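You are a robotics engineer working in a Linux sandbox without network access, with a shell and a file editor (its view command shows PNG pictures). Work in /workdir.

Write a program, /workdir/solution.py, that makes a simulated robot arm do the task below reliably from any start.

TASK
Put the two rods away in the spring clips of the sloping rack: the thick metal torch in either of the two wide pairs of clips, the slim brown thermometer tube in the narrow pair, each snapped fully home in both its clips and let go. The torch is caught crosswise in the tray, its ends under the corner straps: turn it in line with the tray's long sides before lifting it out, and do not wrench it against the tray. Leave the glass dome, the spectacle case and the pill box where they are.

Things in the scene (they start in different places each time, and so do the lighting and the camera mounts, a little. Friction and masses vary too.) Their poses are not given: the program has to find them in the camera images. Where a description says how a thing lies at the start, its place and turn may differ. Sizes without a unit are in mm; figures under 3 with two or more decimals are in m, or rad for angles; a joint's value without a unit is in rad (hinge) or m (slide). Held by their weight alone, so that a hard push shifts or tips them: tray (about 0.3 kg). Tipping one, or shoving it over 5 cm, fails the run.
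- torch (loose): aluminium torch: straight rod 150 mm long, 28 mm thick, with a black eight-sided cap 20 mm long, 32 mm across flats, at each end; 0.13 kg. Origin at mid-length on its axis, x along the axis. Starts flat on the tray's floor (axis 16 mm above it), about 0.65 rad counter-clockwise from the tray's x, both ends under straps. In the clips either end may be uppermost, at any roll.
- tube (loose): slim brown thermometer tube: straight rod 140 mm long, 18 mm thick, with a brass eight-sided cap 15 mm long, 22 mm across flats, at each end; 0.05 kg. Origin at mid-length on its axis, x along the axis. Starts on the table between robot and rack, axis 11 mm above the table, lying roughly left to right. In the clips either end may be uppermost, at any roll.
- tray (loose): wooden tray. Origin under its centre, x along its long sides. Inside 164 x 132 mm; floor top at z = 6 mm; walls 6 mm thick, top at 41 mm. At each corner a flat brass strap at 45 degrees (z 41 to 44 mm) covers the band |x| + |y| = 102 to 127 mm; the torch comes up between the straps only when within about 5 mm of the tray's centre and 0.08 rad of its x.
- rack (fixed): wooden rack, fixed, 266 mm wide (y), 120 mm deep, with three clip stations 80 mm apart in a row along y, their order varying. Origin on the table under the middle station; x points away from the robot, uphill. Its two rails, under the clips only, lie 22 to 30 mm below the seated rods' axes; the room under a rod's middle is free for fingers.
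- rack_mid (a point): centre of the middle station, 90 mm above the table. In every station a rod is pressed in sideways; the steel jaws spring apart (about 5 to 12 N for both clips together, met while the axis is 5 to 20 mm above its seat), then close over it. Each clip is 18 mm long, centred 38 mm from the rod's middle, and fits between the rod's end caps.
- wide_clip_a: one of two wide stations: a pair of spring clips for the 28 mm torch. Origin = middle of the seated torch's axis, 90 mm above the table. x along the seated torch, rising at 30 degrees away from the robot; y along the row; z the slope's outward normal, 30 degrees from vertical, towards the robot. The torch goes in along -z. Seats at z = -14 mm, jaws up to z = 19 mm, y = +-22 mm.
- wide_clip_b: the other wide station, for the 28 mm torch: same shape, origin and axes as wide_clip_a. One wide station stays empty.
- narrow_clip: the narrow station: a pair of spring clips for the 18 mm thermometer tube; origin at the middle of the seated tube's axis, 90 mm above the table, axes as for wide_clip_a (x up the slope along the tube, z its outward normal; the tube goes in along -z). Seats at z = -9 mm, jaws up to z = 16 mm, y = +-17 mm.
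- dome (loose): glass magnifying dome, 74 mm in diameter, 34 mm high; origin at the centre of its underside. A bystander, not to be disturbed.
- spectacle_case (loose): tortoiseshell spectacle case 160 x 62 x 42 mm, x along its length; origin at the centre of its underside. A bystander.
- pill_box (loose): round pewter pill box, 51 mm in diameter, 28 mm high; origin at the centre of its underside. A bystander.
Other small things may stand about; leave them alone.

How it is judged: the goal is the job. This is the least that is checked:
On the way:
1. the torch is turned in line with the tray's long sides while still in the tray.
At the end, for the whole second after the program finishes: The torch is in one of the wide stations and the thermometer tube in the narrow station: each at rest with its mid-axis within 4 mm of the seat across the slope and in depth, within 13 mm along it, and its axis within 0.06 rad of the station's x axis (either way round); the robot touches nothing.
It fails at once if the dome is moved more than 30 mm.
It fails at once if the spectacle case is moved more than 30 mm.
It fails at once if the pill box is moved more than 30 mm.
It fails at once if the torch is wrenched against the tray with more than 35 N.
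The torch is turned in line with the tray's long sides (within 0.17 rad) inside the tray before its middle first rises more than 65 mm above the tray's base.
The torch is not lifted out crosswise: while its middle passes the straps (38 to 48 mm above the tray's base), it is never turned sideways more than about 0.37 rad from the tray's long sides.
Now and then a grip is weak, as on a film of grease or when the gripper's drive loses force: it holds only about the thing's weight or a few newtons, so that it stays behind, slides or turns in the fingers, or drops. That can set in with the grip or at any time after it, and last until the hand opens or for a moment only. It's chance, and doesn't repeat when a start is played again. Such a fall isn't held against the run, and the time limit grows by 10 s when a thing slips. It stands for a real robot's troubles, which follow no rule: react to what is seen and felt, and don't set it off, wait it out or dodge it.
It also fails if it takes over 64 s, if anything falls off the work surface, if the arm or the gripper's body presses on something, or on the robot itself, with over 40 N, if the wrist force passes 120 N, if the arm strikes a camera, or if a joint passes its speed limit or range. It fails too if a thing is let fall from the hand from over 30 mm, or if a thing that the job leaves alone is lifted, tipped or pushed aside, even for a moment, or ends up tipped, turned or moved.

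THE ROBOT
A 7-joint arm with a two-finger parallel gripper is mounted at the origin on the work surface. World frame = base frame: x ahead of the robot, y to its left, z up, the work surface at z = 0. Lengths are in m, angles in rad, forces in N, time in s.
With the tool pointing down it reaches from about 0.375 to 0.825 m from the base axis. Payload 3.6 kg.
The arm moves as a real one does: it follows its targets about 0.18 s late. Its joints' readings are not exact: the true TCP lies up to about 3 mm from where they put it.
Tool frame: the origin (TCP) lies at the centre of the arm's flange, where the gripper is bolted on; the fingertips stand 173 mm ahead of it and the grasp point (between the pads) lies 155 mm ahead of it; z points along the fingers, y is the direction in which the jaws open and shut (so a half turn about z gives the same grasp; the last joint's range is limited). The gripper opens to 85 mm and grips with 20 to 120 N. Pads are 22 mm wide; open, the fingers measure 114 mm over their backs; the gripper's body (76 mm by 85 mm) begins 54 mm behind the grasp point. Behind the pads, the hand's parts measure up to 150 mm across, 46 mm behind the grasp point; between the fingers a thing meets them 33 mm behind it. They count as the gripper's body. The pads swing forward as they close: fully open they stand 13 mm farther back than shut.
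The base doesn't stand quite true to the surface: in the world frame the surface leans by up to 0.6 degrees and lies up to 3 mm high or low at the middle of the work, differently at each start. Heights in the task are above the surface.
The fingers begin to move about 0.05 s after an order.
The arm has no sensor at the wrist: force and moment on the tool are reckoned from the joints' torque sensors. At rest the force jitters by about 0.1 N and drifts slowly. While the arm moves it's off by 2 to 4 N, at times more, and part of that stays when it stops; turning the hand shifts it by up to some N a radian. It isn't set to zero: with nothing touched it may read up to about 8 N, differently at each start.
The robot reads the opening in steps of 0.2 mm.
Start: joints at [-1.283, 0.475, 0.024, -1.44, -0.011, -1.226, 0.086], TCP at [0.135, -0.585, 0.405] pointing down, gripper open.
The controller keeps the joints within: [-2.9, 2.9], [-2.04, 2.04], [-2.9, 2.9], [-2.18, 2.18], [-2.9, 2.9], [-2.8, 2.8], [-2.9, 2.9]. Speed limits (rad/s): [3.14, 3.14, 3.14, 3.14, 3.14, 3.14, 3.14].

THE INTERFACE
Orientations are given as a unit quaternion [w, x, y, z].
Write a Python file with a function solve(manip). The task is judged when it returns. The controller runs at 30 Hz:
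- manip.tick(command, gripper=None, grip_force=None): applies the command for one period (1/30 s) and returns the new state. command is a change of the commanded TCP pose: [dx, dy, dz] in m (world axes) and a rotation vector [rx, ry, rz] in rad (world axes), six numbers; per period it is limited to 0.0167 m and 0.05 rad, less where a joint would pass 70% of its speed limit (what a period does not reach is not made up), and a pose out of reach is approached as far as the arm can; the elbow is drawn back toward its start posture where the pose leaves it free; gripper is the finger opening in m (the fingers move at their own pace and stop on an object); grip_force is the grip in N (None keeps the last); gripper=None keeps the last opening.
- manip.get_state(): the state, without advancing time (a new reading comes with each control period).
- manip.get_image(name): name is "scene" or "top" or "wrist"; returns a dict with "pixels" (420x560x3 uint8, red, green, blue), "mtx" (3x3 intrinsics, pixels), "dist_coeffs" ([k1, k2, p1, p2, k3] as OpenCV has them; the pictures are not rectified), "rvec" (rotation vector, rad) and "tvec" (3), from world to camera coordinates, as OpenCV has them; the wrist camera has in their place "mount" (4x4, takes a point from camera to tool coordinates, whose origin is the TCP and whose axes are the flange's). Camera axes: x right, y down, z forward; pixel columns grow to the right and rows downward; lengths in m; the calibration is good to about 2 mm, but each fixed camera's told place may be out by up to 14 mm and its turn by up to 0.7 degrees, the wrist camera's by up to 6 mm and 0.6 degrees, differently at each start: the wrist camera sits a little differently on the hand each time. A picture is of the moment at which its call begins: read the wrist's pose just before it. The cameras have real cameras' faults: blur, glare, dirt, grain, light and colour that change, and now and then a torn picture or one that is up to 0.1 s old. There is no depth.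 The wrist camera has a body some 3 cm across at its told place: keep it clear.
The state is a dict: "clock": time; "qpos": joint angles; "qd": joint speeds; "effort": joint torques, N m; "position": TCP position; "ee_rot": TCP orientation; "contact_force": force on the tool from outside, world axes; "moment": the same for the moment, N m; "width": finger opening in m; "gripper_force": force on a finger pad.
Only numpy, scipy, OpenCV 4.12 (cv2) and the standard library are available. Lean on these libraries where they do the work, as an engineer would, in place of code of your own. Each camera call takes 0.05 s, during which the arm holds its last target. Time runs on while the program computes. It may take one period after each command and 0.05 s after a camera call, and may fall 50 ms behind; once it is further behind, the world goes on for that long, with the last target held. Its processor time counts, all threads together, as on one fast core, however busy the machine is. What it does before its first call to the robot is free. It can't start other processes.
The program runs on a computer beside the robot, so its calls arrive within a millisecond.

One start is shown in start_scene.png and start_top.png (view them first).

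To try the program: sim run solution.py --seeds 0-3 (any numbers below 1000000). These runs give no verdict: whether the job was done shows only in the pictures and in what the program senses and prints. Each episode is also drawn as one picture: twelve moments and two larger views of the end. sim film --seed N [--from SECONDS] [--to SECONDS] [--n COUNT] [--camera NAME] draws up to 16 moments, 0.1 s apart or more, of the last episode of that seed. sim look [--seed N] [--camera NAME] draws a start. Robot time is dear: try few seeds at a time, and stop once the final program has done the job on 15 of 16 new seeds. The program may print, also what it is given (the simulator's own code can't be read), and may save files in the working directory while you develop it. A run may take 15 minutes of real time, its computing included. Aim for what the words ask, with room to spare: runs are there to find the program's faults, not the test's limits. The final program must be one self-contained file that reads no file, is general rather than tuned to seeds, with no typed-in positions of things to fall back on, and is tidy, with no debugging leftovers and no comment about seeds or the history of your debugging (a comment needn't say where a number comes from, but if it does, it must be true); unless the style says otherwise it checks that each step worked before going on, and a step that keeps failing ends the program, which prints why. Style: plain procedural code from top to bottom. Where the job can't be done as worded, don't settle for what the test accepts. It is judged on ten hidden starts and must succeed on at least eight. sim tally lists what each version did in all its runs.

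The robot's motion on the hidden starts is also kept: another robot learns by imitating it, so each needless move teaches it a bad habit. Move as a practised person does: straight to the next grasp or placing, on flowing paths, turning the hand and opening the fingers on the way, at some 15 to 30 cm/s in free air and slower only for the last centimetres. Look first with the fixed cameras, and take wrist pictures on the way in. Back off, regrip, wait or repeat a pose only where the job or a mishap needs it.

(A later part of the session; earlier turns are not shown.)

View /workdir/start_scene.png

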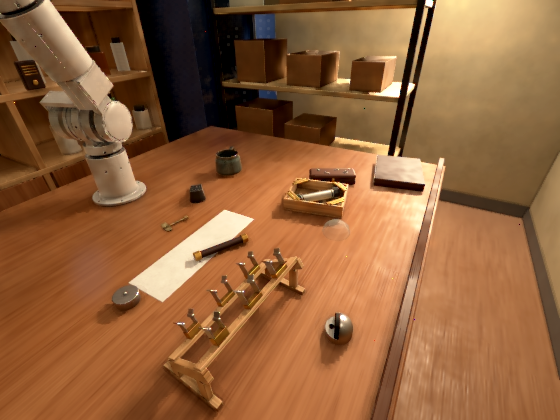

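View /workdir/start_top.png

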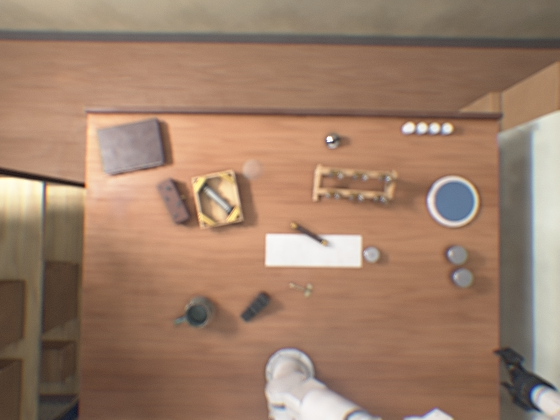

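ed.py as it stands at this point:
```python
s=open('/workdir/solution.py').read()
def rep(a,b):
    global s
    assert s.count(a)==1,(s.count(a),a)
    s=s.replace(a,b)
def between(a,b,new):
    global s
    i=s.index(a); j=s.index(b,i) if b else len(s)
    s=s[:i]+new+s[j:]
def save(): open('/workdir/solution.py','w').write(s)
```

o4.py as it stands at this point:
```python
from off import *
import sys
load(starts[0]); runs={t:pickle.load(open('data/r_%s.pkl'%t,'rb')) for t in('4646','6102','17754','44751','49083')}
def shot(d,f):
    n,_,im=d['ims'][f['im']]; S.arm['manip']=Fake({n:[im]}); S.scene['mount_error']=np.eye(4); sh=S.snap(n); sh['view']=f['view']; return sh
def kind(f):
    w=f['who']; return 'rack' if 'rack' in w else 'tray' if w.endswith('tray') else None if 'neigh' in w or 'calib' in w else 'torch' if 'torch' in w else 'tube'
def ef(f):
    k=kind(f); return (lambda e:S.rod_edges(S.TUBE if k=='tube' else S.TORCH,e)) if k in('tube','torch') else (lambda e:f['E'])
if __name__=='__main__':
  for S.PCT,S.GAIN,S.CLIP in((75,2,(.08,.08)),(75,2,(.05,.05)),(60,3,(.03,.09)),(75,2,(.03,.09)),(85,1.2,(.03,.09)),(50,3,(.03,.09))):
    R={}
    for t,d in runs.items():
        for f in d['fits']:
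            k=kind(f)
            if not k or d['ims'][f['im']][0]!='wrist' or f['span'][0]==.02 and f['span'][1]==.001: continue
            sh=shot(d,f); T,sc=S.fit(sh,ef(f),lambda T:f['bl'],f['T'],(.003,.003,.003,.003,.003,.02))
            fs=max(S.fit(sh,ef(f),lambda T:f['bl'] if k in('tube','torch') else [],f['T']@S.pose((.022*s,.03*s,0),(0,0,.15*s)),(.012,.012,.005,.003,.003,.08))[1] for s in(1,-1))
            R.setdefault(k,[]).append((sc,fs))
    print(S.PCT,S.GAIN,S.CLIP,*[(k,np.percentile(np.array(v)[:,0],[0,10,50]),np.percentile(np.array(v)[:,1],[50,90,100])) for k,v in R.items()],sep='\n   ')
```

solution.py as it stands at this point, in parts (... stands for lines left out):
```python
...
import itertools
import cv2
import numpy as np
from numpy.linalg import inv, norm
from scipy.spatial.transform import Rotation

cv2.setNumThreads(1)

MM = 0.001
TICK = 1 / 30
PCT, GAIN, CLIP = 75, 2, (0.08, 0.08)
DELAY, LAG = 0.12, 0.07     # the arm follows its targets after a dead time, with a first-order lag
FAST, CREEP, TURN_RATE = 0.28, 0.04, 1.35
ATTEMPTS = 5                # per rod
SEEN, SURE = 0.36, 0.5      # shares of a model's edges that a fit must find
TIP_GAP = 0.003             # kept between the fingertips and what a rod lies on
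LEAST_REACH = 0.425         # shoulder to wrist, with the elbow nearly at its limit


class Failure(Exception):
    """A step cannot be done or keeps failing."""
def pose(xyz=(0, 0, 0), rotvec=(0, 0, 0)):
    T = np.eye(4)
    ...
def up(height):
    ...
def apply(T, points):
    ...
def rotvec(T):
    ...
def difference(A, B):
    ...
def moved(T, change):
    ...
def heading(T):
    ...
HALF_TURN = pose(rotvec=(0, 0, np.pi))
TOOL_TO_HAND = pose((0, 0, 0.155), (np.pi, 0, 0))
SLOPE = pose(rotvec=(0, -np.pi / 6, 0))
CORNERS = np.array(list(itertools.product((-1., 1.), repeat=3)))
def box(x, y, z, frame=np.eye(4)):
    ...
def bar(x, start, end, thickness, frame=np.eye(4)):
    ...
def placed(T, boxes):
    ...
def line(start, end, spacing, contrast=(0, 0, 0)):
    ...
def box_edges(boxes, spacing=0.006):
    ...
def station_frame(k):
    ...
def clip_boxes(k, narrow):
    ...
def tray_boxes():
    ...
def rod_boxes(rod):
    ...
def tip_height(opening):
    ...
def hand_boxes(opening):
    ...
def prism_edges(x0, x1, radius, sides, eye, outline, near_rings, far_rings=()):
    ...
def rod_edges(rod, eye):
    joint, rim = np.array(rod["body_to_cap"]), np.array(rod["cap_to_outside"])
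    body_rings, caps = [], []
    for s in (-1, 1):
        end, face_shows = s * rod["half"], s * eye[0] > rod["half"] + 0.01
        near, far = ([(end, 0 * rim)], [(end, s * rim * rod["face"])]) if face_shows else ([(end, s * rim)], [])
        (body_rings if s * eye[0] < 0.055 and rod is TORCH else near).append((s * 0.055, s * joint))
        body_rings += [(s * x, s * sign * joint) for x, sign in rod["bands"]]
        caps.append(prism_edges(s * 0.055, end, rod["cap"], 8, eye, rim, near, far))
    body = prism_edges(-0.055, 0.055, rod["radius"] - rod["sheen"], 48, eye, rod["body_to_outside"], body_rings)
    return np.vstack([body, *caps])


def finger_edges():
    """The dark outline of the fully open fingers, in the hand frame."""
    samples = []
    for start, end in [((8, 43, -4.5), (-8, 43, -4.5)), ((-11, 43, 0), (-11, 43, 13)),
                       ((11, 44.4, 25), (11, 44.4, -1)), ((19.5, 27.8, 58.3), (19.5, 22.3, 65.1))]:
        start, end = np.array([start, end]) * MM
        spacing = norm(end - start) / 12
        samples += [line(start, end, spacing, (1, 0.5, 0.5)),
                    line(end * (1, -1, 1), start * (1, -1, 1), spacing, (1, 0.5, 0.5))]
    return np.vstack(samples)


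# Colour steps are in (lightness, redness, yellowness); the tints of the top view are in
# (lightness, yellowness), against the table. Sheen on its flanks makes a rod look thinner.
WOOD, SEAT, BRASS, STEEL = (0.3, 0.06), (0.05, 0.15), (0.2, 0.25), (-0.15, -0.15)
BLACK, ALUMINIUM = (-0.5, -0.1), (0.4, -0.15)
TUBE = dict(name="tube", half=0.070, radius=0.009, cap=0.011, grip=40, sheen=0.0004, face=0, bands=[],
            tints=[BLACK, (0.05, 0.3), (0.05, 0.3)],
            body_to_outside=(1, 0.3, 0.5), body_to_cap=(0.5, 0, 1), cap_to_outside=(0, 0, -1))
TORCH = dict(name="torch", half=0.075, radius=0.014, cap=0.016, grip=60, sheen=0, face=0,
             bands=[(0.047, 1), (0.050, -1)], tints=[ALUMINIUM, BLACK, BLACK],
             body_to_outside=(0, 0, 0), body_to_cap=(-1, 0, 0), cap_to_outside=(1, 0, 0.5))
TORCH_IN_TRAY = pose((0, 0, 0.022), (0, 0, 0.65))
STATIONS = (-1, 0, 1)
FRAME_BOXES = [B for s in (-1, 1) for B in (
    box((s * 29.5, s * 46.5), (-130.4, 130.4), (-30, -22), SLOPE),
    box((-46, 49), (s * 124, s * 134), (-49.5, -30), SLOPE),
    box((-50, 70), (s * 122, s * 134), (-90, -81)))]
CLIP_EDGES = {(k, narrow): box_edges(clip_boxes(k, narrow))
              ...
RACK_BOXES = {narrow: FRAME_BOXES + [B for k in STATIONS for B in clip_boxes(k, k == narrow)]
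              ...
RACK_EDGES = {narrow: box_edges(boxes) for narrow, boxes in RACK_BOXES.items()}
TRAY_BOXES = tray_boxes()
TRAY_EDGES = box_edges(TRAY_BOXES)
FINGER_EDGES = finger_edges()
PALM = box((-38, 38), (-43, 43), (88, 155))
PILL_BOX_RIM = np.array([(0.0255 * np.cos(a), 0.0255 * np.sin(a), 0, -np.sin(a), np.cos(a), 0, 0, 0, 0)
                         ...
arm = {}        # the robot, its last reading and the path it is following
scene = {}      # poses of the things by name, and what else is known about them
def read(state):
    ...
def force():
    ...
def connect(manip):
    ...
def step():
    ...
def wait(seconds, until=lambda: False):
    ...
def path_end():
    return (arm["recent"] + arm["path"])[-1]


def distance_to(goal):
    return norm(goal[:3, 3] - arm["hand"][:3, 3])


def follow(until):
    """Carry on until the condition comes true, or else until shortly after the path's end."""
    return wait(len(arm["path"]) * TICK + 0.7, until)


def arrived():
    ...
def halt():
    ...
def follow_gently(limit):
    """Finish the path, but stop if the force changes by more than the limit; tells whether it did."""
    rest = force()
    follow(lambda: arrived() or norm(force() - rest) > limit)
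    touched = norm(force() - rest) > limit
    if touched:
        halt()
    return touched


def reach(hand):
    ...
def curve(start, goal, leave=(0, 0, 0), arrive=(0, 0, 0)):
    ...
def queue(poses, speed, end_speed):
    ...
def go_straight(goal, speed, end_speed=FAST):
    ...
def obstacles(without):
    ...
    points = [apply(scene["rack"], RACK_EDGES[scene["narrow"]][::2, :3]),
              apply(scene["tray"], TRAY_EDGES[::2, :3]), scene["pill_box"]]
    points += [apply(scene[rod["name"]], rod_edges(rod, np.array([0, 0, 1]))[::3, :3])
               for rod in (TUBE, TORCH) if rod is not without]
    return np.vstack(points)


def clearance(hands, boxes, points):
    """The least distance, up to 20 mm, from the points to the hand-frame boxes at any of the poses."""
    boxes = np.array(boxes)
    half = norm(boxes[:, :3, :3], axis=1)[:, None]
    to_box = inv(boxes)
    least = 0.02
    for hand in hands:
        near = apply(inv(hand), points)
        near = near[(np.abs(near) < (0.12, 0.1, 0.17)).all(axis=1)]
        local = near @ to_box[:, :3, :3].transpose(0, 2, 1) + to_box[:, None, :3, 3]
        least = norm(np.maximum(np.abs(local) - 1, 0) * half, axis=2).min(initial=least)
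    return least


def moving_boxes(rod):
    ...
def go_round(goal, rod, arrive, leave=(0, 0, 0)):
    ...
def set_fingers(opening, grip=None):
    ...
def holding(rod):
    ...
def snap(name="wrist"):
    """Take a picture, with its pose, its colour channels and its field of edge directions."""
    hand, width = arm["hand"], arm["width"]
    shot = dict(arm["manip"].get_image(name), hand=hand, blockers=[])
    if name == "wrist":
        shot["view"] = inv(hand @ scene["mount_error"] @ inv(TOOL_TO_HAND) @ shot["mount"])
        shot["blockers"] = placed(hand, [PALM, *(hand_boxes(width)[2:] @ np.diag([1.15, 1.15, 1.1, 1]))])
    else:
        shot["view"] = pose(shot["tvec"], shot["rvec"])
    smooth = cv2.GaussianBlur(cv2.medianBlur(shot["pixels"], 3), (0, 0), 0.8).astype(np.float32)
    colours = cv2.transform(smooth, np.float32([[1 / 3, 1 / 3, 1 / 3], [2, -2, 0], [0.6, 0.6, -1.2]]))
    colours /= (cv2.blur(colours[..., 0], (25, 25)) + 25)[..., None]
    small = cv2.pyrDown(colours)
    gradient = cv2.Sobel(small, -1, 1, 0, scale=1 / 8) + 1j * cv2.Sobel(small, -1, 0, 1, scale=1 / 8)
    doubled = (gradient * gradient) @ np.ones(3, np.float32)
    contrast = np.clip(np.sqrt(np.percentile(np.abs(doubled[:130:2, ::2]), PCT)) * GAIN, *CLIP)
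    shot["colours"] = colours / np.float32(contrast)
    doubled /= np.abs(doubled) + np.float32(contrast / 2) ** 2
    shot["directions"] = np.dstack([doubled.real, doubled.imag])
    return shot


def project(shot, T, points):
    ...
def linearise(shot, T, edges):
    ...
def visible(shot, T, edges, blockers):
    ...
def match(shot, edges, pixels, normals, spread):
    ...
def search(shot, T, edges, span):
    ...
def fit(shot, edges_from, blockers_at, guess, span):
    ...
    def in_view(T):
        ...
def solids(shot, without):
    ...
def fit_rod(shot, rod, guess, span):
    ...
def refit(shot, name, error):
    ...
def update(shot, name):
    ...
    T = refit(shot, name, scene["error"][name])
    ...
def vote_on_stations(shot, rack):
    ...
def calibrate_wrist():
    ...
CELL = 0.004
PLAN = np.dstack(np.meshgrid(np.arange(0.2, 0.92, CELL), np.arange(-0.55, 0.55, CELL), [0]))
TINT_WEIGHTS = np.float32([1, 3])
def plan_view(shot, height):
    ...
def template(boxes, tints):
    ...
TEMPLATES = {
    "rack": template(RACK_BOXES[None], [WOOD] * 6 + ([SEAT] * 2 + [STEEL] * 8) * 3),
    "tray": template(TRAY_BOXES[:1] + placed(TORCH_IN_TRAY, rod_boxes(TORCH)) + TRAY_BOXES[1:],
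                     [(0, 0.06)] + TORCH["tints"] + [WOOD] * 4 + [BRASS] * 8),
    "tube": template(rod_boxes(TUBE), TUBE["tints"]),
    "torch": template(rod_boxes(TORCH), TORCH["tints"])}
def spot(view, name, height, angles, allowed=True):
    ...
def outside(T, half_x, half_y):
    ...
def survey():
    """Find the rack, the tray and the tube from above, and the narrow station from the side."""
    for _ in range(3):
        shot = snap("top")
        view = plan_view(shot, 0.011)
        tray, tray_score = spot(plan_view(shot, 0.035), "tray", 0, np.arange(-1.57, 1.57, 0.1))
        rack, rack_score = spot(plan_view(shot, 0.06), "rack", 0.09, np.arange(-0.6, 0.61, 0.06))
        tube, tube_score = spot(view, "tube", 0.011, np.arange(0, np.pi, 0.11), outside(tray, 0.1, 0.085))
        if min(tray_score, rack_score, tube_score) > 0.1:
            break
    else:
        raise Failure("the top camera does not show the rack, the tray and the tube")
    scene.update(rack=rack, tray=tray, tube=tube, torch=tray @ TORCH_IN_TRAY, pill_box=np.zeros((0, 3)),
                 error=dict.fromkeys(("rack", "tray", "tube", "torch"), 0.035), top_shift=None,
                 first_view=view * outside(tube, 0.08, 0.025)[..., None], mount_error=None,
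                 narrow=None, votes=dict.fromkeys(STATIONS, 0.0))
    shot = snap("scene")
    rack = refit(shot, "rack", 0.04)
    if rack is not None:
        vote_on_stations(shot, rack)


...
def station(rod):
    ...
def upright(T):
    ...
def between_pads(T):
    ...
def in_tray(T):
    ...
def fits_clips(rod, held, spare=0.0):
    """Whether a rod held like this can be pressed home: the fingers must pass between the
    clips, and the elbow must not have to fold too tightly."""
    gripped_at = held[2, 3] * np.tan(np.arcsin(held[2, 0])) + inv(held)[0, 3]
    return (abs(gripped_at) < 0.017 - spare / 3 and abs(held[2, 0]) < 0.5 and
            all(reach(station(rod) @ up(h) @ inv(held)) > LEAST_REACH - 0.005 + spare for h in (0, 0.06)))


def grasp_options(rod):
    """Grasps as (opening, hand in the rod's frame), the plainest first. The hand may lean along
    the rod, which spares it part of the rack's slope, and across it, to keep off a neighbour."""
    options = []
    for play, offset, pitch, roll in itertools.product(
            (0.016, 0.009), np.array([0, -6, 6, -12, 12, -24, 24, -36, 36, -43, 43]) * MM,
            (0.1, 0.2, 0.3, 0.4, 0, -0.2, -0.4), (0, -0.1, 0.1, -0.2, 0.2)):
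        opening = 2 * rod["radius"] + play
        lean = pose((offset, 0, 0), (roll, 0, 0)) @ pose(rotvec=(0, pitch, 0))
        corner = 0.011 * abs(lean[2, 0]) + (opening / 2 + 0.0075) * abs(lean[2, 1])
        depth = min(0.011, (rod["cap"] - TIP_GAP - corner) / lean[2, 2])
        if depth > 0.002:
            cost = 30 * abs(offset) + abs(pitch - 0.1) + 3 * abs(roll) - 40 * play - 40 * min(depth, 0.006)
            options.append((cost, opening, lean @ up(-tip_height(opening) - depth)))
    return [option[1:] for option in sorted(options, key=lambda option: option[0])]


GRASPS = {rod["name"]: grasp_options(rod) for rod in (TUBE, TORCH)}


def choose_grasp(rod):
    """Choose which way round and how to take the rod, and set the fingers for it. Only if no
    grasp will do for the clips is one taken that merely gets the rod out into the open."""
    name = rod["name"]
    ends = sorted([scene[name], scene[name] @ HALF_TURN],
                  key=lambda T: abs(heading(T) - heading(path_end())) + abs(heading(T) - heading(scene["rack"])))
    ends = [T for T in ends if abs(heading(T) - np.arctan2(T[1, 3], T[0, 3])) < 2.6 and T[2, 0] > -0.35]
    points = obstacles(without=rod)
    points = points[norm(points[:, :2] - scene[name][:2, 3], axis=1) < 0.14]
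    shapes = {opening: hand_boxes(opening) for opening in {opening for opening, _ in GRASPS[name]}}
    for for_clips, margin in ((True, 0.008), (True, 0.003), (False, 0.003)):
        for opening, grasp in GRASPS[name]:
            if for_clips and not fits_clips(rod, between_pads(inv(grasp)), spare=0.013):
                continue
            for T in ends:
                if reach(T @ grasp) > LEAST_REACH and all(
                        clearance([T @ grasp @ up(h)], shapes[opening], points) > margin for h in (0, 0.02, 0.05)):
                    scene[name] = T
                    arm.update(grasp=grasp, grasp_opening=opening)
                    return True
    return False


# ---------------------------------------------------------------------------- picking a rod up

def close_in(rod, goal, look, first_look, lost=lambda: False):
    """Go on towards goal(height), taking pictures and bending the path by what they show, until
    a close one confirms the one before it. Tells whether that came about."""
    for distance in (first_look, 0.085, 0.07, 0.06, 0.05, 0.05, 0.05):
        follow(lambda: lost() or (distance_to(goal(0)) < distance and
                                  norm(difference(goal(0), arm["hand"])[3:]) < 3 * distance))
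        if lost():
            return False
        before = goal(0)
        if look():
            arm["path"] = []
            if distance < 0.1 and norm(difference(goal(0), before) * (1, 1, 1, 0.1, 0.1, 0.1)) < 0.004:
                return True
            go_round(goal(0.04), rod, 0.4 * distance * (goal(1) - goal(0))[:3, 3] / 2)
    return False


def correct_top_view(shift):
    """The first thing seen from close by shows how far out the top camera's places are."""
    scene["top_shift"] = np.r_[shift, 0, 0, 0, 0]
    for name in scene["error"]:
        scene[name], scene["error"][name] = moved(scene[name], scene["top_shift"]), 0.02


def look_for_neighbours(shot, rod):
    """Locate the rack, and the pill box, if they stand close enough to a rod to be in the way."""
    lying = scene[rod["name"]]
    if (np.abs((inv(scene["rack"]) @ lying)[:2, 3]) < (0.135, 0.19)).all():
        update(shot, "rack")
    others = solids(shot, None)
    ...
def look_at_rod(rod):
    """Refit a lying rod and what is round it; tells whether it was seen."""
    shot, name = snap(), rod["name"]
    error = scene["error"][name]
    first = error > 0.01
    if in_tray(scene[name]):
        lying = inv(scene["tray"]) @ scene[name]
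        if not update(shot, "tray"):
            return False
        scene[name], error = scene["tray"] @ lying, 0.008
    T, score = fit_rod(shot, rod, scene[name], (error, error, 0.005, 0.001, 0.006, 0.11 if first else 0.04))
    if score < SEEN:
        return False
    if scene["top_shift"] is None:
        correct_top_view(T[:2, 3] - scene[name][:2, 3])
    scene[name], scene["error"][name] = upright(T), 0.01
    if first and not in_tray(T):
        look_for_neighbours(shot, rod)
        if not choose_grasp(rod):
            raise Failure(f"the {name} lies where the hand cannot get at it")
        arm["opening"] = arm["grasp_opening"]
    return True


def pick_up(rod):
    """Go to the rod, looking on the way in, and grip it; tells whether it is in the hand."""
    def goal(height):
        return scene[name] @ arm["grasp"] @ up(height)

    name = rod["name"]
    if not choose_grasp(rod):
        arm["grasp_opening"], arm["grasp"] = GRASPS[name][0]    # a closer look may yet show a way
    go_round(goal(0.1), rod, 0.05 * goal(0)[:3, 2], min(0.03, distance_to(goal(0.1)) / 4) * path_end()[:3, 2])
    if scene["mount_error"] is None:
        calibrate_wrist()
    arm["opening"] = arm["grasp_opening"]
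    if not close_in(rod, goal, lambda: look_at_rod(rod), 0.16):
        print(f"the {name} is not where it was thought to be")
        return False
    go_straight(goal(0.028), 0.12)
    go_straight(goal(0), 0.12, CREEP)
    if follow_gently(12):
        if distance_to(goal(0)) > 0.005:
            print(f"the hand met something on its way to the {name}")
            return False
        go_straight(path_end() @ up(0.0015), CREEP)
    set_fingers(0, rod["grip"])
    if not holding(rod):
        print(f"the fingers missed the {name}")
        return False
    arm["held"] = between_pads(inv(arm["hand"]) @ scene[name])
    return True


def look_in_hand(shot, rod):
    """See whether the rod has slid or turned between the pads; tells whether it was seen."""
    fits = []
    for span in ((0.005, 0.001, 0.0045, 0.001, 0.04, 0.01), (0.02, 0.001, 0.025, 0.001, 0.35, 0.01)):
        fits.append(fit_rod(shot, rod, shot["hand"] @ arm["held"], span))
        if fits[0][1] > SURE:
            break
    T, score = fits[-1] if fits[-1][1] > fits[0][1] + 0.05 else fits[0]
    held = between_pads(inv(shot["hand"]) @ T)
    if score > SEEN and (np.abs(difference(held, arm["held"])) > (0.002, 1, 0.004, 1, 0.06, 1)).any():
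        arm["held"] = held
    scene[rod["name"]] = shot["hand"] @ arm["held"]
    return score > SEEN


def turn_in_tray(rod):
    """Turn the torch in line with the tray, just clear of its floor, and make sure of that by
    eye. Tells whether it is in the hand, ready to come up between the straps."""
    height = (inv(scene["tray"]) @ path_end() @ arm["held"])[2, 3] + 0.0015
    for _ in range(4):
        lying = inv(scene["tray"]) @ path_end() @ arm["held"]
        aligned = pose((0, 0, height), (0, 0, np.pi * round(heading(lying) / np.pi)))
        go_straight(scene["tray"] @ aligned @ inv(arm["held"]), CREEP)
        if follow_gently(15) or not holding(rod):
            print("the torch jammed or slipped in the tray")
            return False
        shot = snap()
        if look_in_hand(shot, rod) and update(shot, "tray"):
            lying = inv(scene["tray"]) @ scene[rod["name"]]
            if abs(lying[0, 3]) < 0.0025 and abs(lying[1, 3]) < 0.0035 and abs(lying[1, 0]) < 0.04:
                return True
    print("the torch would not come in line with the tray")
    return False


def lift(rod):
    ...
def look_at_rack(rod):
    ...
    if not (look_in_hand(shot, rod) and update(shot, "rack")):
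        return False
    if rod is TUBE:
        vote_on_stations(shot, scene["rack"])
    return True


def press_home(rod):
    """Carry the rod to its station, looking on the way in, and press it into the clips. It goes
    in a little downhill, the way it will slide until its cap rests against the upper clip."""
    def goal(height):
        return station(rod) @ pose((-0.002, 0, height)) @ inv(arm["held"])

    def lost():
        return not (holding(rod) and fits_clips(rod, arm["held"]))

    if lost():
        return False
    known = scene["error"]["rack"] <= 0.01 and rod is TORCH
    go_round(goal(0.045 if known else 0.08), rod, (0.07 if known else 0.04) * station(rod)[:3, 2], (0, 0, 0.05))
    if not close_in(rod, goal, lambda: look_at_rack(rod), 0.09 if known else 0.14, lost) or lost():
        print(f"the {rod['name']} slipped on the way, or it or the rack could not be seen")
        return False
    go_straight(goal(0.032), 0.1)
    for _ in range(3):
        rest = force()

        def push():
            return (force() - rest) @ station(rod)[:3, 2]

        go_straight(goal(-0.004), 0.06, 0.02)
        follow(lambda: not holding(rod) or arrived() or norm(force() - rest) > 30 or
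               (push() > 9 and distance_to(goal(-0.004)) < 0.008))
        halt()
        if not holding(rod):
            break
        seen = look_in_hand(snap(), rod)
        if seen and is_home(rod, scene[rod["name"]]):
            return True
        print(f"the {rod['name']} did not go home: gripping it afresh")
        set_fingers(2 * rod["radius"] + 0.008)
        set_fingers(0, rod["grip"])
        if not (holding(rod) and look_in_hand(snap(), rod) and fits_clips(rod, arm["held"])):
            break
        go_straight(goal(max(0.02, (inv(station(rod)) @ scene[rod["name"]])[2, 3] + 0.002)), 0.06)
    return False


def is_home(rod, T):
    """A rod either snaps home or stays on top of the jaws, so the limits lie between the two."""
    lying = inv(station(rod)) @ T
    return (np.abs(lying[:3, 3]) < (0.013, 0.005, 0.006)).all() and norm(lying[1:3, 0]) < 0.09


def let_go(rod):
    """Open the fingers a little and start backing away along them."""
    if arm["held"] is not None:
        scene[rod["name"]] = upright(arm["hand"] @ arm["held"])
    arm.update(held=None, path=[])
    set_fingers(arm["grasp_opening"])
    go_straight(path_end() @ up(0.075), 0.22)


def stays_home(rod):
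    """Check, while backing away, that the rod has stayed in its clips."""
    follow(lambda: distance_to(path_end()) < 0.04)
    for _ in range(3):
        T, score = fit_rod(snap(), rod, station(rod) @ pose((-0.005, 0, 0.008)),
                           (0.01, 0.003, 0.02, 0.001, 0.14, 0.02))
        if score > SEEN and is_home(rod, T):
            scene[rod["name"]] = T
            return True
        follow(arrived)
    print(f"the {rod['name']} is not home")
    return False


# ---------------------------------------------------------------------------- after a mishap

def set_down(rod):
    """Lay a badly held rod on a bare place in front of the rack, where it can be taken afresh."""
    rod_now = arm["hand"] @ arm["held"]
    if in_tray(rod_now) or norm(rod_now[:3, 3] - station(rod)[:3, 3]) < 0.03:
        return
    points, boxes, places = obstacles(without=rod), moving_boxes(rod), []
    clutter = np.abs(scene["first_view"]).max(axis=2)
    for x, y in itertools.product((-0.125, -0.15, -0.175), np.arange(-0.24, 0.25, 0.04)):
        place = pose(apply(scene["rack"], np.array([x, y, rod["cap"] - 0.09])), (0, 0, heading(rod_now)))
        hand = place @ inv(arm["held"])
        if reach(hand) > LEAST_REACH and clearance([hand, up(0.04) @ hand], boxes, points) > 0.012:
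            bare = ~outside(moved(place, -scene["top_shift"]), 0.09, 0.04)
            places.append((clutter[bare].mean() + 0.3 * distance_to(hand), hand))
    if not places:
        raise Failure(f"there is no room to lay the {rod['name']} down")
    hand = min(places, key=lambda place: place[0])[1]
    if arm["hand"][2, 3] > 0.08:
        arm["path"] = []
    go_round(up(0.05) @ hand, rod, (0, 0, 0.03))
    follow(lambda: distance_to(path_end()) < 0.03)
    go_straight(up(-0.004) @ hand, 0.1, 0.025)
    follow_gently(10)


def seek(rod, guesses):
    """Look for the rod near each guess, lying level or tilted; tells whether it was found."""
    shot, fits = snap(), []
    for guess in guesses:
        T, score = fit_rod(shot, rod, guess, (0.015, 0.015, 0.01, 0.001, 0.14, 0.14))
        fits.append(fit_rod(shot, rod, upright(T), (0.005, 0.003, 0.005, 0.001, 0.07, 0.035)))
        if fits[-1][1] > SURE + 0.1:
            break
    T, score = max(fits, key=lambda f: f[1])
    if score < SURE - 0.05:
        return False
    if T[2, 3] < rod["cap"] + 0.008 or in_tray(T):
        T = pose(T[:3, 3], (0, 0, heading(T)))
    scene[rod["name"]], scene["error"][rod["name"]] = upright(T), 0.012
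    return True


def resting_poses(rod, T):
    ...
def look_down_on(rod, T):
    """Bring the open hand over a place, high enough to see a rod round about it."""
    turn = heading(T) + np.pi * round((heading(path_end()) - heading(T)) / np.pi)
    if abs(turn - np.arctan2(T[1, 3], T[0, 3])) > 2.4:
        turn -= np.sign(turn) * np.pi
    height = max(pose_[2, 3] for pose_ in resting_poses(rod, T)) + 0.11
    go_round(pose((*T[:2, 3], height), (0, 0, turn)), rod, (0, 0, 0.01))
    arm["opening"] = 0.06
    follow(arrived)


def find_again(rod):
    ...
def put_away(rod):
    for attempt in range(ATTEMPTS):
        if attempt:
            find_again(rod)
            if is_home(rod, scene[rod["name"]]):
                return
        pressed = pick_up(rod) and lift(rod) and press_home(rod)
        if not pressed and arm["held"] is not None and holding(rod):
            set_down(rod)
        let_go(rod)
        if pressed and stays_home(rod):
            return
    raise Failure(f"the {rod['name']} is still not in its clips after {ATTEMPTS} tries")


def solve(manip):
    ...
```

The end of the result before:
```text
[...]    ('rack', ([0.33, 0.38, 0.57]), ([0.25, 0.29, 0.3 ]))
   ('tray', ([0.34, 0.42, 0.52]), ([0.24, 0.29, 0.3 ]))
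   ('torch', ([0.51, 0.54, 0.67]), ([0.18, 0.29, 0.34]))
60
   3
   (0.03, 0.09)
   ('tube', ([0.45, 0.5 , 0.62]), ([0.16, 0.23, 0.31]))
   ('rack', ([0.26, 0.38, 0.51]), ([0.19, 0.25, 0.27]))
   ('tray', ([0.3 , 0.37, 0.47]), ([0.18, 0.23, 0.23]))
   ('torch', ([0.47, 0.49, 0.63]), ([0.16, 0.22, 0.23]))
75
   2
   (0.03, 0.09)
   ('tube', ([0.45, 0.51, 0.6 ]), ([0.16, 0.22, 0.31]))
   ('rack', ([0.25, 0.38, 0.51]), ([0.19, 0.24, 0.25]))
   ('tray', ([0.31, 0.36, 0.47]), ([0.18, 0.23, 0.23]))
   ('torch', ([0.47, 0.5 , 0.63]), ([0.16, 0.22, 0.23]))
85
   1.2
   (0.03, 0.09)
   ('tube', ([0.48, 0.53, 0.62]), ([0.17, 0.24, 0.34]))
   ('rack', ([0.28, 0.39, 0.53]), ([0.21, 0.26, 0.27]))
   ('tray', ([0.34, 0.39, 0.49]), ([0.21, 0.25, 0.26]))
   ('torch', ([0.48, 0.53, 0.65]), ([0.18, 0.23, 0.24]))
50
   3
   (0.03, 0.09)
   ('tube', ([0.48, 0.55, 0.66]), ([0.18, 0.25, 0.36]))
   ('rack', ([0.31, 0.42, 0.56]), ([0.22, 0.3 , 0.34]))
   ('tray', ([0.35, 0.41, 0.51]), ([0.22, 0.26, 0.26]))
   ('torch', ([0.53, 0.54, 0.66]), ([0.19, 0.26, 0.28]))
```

```bash
cd /workdir; python3 - <<'E'
from ed import *
rep("PCT, GAIN, CLIP = 75, 2, (0.08, 0.08)\n","")
rep("np.clip(np.sqrt(np.percentile(np.abs(doubled[:130:2, ::2]), PCT)) * GAIN, *CLIP)","np.clip(1.2 * np.sqrt(np.percentile(np.abs(doubled[:130:2, ::2]), 85)), 0.03, 0.09)")
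rep("SEEN, SURE = 0.36, 0.5      # shares of a model's edges that a fit must find","SEEN, SURE = 0.35, 0.47     # shares of a model's edges that a fit finds")
rep(''' * rod["face"])]''',''')]'''); rep("sheen=0.0004, face=0,","sheen=0.0004,"); rep("sheen=0, face=0,","sheen=0,")
rep("([(end, 0 * rim)], [(end, s * rim)]) if","([(end, 0 * rim)], [(end, 0 * rim)]) if")
rep('''        end, face_shows = s * rod["half"], s * eye[0] > rod["half"] + 0.01
        near, far = ([(end, 0 * rim)], [(end, 0 * rim)]) if face_shows else ([(end, s * rim)], [])
''','''        end, face_shows = s * rod["half"], s * eye[0] > rod["half"] + 0.01
        near = [(end, 0 * rim if face_shows else s * rim)]
        far = near[:face_shows * 1]
''')
rep("far = near[:face_shows * 1]","far = near[:] if face_shows else []")
rep('''    """Carry on until the condition comes true, or else until shortly after the path's end."""
    return wait(len(arm["path"]) * TICK + 0.7, until)''','''    """Carry on until the arm has come to the path's end, or until the condition comes true."""
    wait(len(arm["path"]) * TICK + 0.8, lambda: arrived() or until())''')
rep("def follow(until):","def follow(until=lambda: False):")
s=None
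import ed; ed.s=ed.s.replace("follow(arrived)","follow()").replace("lambda: arrived() or norm(force()","lambda: norm(force()")
between("def grasp_options","# ---------------------------------------------------------------------------- picking",'''def grasp_options(rod):
    """Grasps as (cost, opening, hand in the rod's frame). The hand may lean along the rod, which
    spares it part of the rack's slope, and across it, to keep off a neighbour."""
    options = []
    for play, offset, pitch, roll in itertools.product(
            (0.016, 0.009), np.array([0, -6, 6, -12, 12, -24, 24, -36, 36, -43, 43]) * MM,
            (0.1, 0.2, 0.3, 0.4, 0, -0.2, -0.4), (0, -0.1, 0.1, -0.2, 0.2)):
        opening = 2 * rod["radius"] + play
        lean = pose((offset, 0, 0), (roll, 0, 0)) @ pose(rotvec=(0, pitch, 0))
        corner = 0.011 * abs(lean[2, 0]) + (opening / 2 + 0.0075) * abs(lean[2, 1])
        depth = min(0.011, (rod["cap"] - TIP_GAP - corner) / lean[2, 2])
        if depth > 0.002:
            cost = 30 * abs(offset) + abs(pitch - 0.1) + 3 * abs(roll) - 40 * play - 80 * min(depth, 0.006)
            options.append((cost, opening, lean @ up(-tip_height(opening) - depth)))
    return options


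GRASPS = {rod["name"]: sorted(grasp_options(rod), key=lambda option: option[0]) for rod in (TUBE, TORCH)}


def choose_grasp(rod):
    """Choose which way round and how to take the rod; tells whether there is a way. Turning and
    tight spots cost something; a grasp that will not do for the clips, and so only serves to get
    the rod out into the open, costs most."""
    name = rod["name"]
    points = obstacles(without=rod)
    points = points[norm(points[:, :2] - scene[name][:2, 3], axis=1) < 0.14]
    shapes = {opening: hand_boxes(opening) for opening in {option[1] for option in GRASPS[name]}}
    ends = [(0.2 * (abs(heading(T) - heading(path_end())) + abs(heading(T) - heading(scene["rack"]))), T)
            for T in (scene[name], scene[name] @ HALF_TURN)
            if abs(heading(T) - np.arctan2(T[1, 3], T[0, 3])) < 2.6 and T[2, 0] > -0.35]
    least = np.inf
    for (turning, T), (cost, opening, grasp) in itertools.product(sorted(ends, key=lambda end: end[0]), GRASPS[name]):
        cost += turning
        if cost < least:
            cost += 0 if fits_clips(rod, between_pads(inv(grasp)), spare=0.013) else 4
        if cost < least and reach(T @ grasp) > LEAST_REACH:
            room = clearance([T @ grasp @ up(h) for h in (0, 0.02, 0.05)], shapes[opening], points, 0.003)
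            cost += 120 * max(0, 0.008 - room)
            if room > 0.003 and cost < least:
                least, scene[name] = cost, T
                arm.update(grasp=grasp, grasp_opening=opening)
    return least < np.inf


''')
rep('''def clearance(hands, boxes, points):
    """The least distance, up to 20 mm, from the points to the hand-frame boxes at any of the poses."""''','''def clearance(hands, boxes, points, too_little=0):
    """The least distance, up to 20 mm, from the points to the hand-frame boxes at any of the poses."""''')
rep('''min(initial=least)
''','''min(initial=least)
        if least <= too_little:
            break
''')
rep('''arm["grasp_opening"], arm["grasp"] = GRASPS[name][0]    #''','''_, arm["grasp_opening"], arm["grasp"] = GRASPS[name][0]    #''')
between("def close_in","def correct_top",'''def close_in(rod, goal, look, first_look, lost=lambda: False):
    """Go on towards goal(height), taking pictures and bending the path by what they show, until
    a close one confirms the one before it. Tells whether that came about."""
    def within(distance):
        offset = difference(inv(goal(0)) @ arm["hand"], np.eye(4))
        return norm(offset[:3] * (1.5, 1.5, 1)) < distance and norm(offset[3:]) < 3 * distance

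    distance = first_look
    for _ in range(8):
        follow(lambda: lost() or within(distance))
        if lost():
            return False
        before = goal(0)
        if look():
            arm["path"] = []
            if distance < 0.1 and norm(difference(goal(0), before) * (1, 1, 1, 0.1, 0.1, 0.1)) < 0.004:
                return True
            go_round(goal(0.04), rod, 0.25 * distance_to(goal(0.04)) * (goal(1) - goal(0))[:3, 3])
            distance = min(distance, 0.085)
        else:
            distance *= 0.85
    return False


''')
rep('''        scene[name], error = scene["tray"] @ lying, 0.008
    T, score = fit_rod(shot, rod, scene[name], (error, error, 0.005, 0.001, 0.006, 0.11 if first else 0.04))
    if score < SEEN:''','''        scene[name] = scene["tray"] @ up(TORCH_IN_TRAY[2, 3] - lying[2, 3]) @ lying
        span = (0.008, 0.008, 0.0003, 0.001, 0.002, 0.11 if first else 0.04)
    else:
        span = (error, error, 0.005 if first else 0.004, 0.001, 0.004, 0.11 if first else 0.04)
    T, score = fit_rod(shot, rod, scene[name], span)
    if score < (SEEN + SURE) / 2:''')
rep('''    if follow_gently(12):
        if distance_to(goal(0)) > 0.005:
            print(f"the hand met something on its way to the {name}")
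            return False
        go_straight(path_end() @ up(0.0015), CREEP)
''','''    if follow_gently(12):
        go_straight(path_end() @ up(0.0015), CREEP)
    if distance_to(goal(0)) > 0.006:
        print(f"the hand did not get down to the {name}")
        return False
''')
between("def look_in_hand","def turn_in_tray",'''def look_in_hand(shot, rod):
    """See whether the rod has slid or turned between the pads; tells whether it was seen."""
    T, score = fit_rod(shot, rod, shot["hand"] @ arm["held"], (0.005, 0.001, 0.0003, 0.001, 0.003, 0.01))
    if score < SURE:
        slipped = fit_rod(shot, rod, T, (0.02, 0.001, 0.025, 0.001, 0.35, 0.01))
        if slipped[1] > max(SURE, score + 0.15):
            T, score = slipped
    held = between_pads(inv(shot["hand"]) @ T)
    if score > SEEN and norm(difference(held, arm["held"]) * (1, 1, 1, 0, 0.07, 0)) > 0.002:
        arm["held"] = held
    scene[rod["name"]] = shot["hand"] @ arm["held"]
    return score > SEEN


''')
rep('''    height = (inv(scene["tray"]) @ path_end() @ arm["held"])[2, 3] + 0.0015
''','''    go_straight(up(0.0017) @ path_end(), CREEP)
    height = (inv(scene["tray"]) @ path_end() @ arm["held"])[2, 3]
''')
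between('''    go_straight(goal(0.032), 0.1)''',"def let_go",'''    go_straight(goal(0.032), 0.1)
    for _ in range(3):
        rest = force()

        def push():
            return (force() - rest) @ station(rod)[:3, 2]

        def on_seat():
            return push() > 11 and distance_to(goal(-0.005)) < 0.011

        go_straight(goal(0.005), 0.06, 0.03)
        go_straight(goal(-0.005), 0.018)
        follow(lambda: on_seat() or not holding(rod) or norm(force() - rest) > 30)
        halt()
        if on_seat():
            return True
        print(f"the {rod['name']} did not come down on its seat: gripping it afresh")
        set_fingers(2 * rod["radius"] + 0.008)
        set_fingers(0, rod["grip"])
        if not (holding(rod) and look_in_hand(snap(), rod) and fits_clips(rod, arm["held"])):
            break
        if (inv(station(rod)) @ scene[rod["name"]])[2, 3] > 0.008:
            go_straight(goal(0.022), 0.06)
    return False


''')
between("def stays_home","# ---------------------------------------------------------------------------- after",'''def is_home(shot, rod):
    """Whether the picture shows the rod snapped home, and not with an end, or both, on the jaws."""
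    fits = [fit_rod(shot, rod, station(rod) @ pose((-0.006, 0, z), (0, pitch, 0)),
                    (0.0075, 0.002, 0.0006, 0.001, 0.006, 0.01))
            for z, pitch in ((0, 0), (0.018, 0), (0.009, 0.23), (0.009, -0.23))]
    T, score = fits[0]
    home = score > SEEN and score == max(f[1] for f in fits) and abs((inv(station(rod)) @ T)[0, 3]) < 0.013
    if home:
        scene[rod["name"]] = T
    return home


def stays_home(rod):
    """Check, while backing away, that the rod has stayed in its clips."""
    follow(lambda: distance_to(path_end()) < 0.045)
    for _ in range(3):
        if is_home(snap(), rod):
            return True
        follow()
    print(f"the {rod['name']} is not home")
    return False


''')
rep('''def seek(rod, guesses):
    """Look for the rod near each guess, lying level or tilted; tells whether it was found."""
    shot, fits = snap(), []
''','''def seek(rod, guesses):
    """Look for the rod near each guess, lying level or tilted; tells whether it was found."""
    shot, fits = snap(), []
''')
rep("if fits[-1][1] > SURE + 0.1:","if fits[-1][1] > SURE + 0.15:"); rep("if score < SURE - 0.05:","if score < SURE:")
rep('''            if is_home(rod, scene[rod["name"]]):''','''            if is_home(snap(), rod):''')
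save()
E
cat > o5.py <<'E'
from o4 import *
truth={'4646':0,'6102':0,'17754':0,'44751':0}
for t,d in runs.items():
    rz=[f for f in d['fits'] if 'rack' in f['who']][-1]['T'][2,3]-.079
    for f in d['fits']:
        k=kind(f)
        if k not in('tube','torch'): continue
        rod=S.TUBE if k=='tube' else S.TORCH; sh=shot(d,f); sh.update(hand=f['hand'],blockers=f['blockers']); S.scene.update(f['scene']); S.scene['first_view']=None
        last=[e[1] for e in d['ev'] if e[0]<=f['t'] and e[1] in('pick_up','press_home','let_go','lift')]
        if last and last[-1]=='pick_up' or not last:
            if k=='tube': T,sc=S.fit_rod(sh,rod,f['guess'],f['span']); print(t,f['im'],'lying z-rack %.1f sc %.2f'%((T[2,3]-rz)*1e3,sc))
        elif last[-1]=='let_go':
            o=[S.fit_rod(sh,rod,S.station(rod)@S.pose((-.006,0,z),(0,p,0)),(.0075,.002,.0006,.001,.006,.01)) for z,p in((0,0),(.018,0),(.009,.23),(.009,-.23))]
            print(t,f['im'],k,'home',np.array([x[1] for x in o]),(np.linalg.inv(S.station(rod))@o[0][0])[:3,3]*1e3)
        elif f['span'][0]<.01 and abs(np.linalg.inv(f['hand'])@f['guess'])[1,3]<.001:
            o=[S.fit_rod(sh,rod,f['guess']@S.pose((0,0,z),(0,p,0)),(.005,.001,.0003,.001,.003,.01)) for z,p in((0,0),(-.005,0),(-.01,0),(-.02,0),(0,.1),(0,.2))]
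            print(t,f['im'],k,'in hand',np.array([x[1] for x in o]),(np.linalg.inv(f['guess'])@o[0][0])[:3,3]*1e3)
E
OMP_NUM_THREADS=1 python3 o5.py
```

```text
4646 2 lying z-rack -0.1 sc 0.69
4646 3 lying z-rack 1.1 sc 0.73
4646 4 tube in hand [0.61 0.53 0.41 0.32 0.5  0.41] [1.17 0.15 0.02]
4646 5 tube in hand [0.54 0.39 0.39 0.27 0.37 0.36] [0.29 0.36 0.04]
4646 6 tube home [0.57 0.39 0.43 0.36] [-8.54 -0.01 -0.06]
4646 10 torch in hand [0.69 0.49 0.23 0.26 0.54 0.14] [-0.03  0.18  0.05]
4646 11 torch in hand [0.66 0.44 0.34 0.14 0.53 0.39] [-0.13 -0.07 -0.02]
4646 12 torch in hand [0.66 0.16 0.34 0.15 0.53 0.15] [-0.03 -0.01 -0.02]
4646 13 torch home [0.54 0.29 0.4  0.2 ] [-9.06 -0.42 -0.07]
6102 3 lying z-rack -0.0 sc 0.79
6102 4 lying z-rack 1.1 sc 0.72
6102 5 tube in hand [0.47 0.5  0.32 0.12 0.43 0.29] [ 1.77  0.23 -0.05]
6102 6 tube in hand [0.47 0.54 0.37 0.17 0.42 0.38] [ 0.74  0.2  -0.03]
6102 7 tube in hand [0.58 0.58 0.37 0.15 0.49 0.19] [ 0.79  0.22 -0.07]
6102 8 tube home [0.67 0.32 0.32 0.3 ] [-9.59 -0.66 -0.7 ]
6102 9 tube home [0.74 0.32 0.34 0.3 ] [-9.88 -0.47 -0.39]
6102 10 tube home [0.74 0.32 0.28 0.31] [-9.88 -0.38 -0.33]
17754 3 lying z-rack -3.4 sc 0.55
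17754 4 lying z-rack -0.6 sc 0.68
17754 5 lying z-rack -0.4 sc 0.66
17754 6 tube in hand [0.51 0.6  0.54 0.38 0.49 0.48] [-0.41  0.46 -0.05]
17754 7 tube in hand [0.52 0.5  0.38 0.21 0.37 0.4 ] [-0.18  0.16 -0.01]
17754 8 tube in hand [0.59 0.52 0.48 0.18 0.53 0.26] [-0.09  0.13 -0.  ]
17754 9 tube in hand [0.51 0.54 0.46 0.29 0.52 0.23] [ 0.53  0.22 -0.01]
17754 10 tube home [0.42 0.29 0.31 0.3 ] [-10.29  -0.3   -0.02]
17754 11 tube home [0.55 0.28 0.25 0.33] [-9.89 -0.16 -0.23]
17754 15 torch in hand [0.52 0.16 0.45 0.17 0.58 0.14] [-0.15  0.1  -0.04]
17754 16 torch in hand [0.53 0.16 0.45 0.16 0.59 0.17] [-0.16  0.15 -0.05]
17754 17 torch in hand [0.59 0.2  0.41 0.17 0.61 0.14] [-0.14  0.12 -0.05]
17754 18 torch in hand [0.46 0.15 0.4  0.15 0.54 0.13] [-0.44  0.19  0.  ]
17754 19 torch in hand [0.4  0.53 0.42 0.16 0.47 0.41] [-0.8   0.47 -0.01]
17754 20 torch in hand [0.63 0.49 0.2  0.21 0.52 0.41] [ 0.08 -0.14  0.04]
17754 21 torch in hand [0.56 0.37 0.25 0.22 0.5  0.37] [ 0.24 -0.12  0.01]
17754 22 torch home [0.7  0.3  0.56 0.27] [-9.48  0.15 -0.01]
44751 3 lying z-rack 1.2 sc 0.22
44751 4 lying z-rack -3.3 sc 0.65
44751 5 lying z-rack -2.3 sc 0.64
44751 6 tube in hand [0.51 0.55 0.47 0.37 0.55 0.45] [-0.85 -0.21 -0.01]
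44751 7 tube in hand [0.59 0.59 0.49 0.42 0.62 0.49] [-0.98 -0.19 -0.02]
44751 8 tube in hand [0.53 0.45 0.45 0.39 0.48 0.44] [-0.63 -0.    0.01]
44751 9 tube home [0.58 0.36 0.48 0.3 ] [-10.03  -0.    -0.05]
44751 10 tube home [0.68 0.34 0.47 0.38] [-9.56  0.01 -0.32]
44751 14 torch in hand [0.71 0.55 0.15 0.13 0.61 0.43] [ 0.46 -0.08  0.19]
44751 15 torch in hand [0.64 0.27 0.24 0.28 0.57 0.47] [0.15 0.09 0.05]
44751 16 torch in hand [0.68 0.35 0.24 0.26 0.6  0.55] [0.52 0.13 0.1 ]
44751 17 torch home [0.71 0.34 0.62 0.34] [-9.41 -0.18 -0.18]
49083 3 lying z-rack -2.3 sc 0.54
49083 4 lying z-rack -3.5 sc 0.60
```

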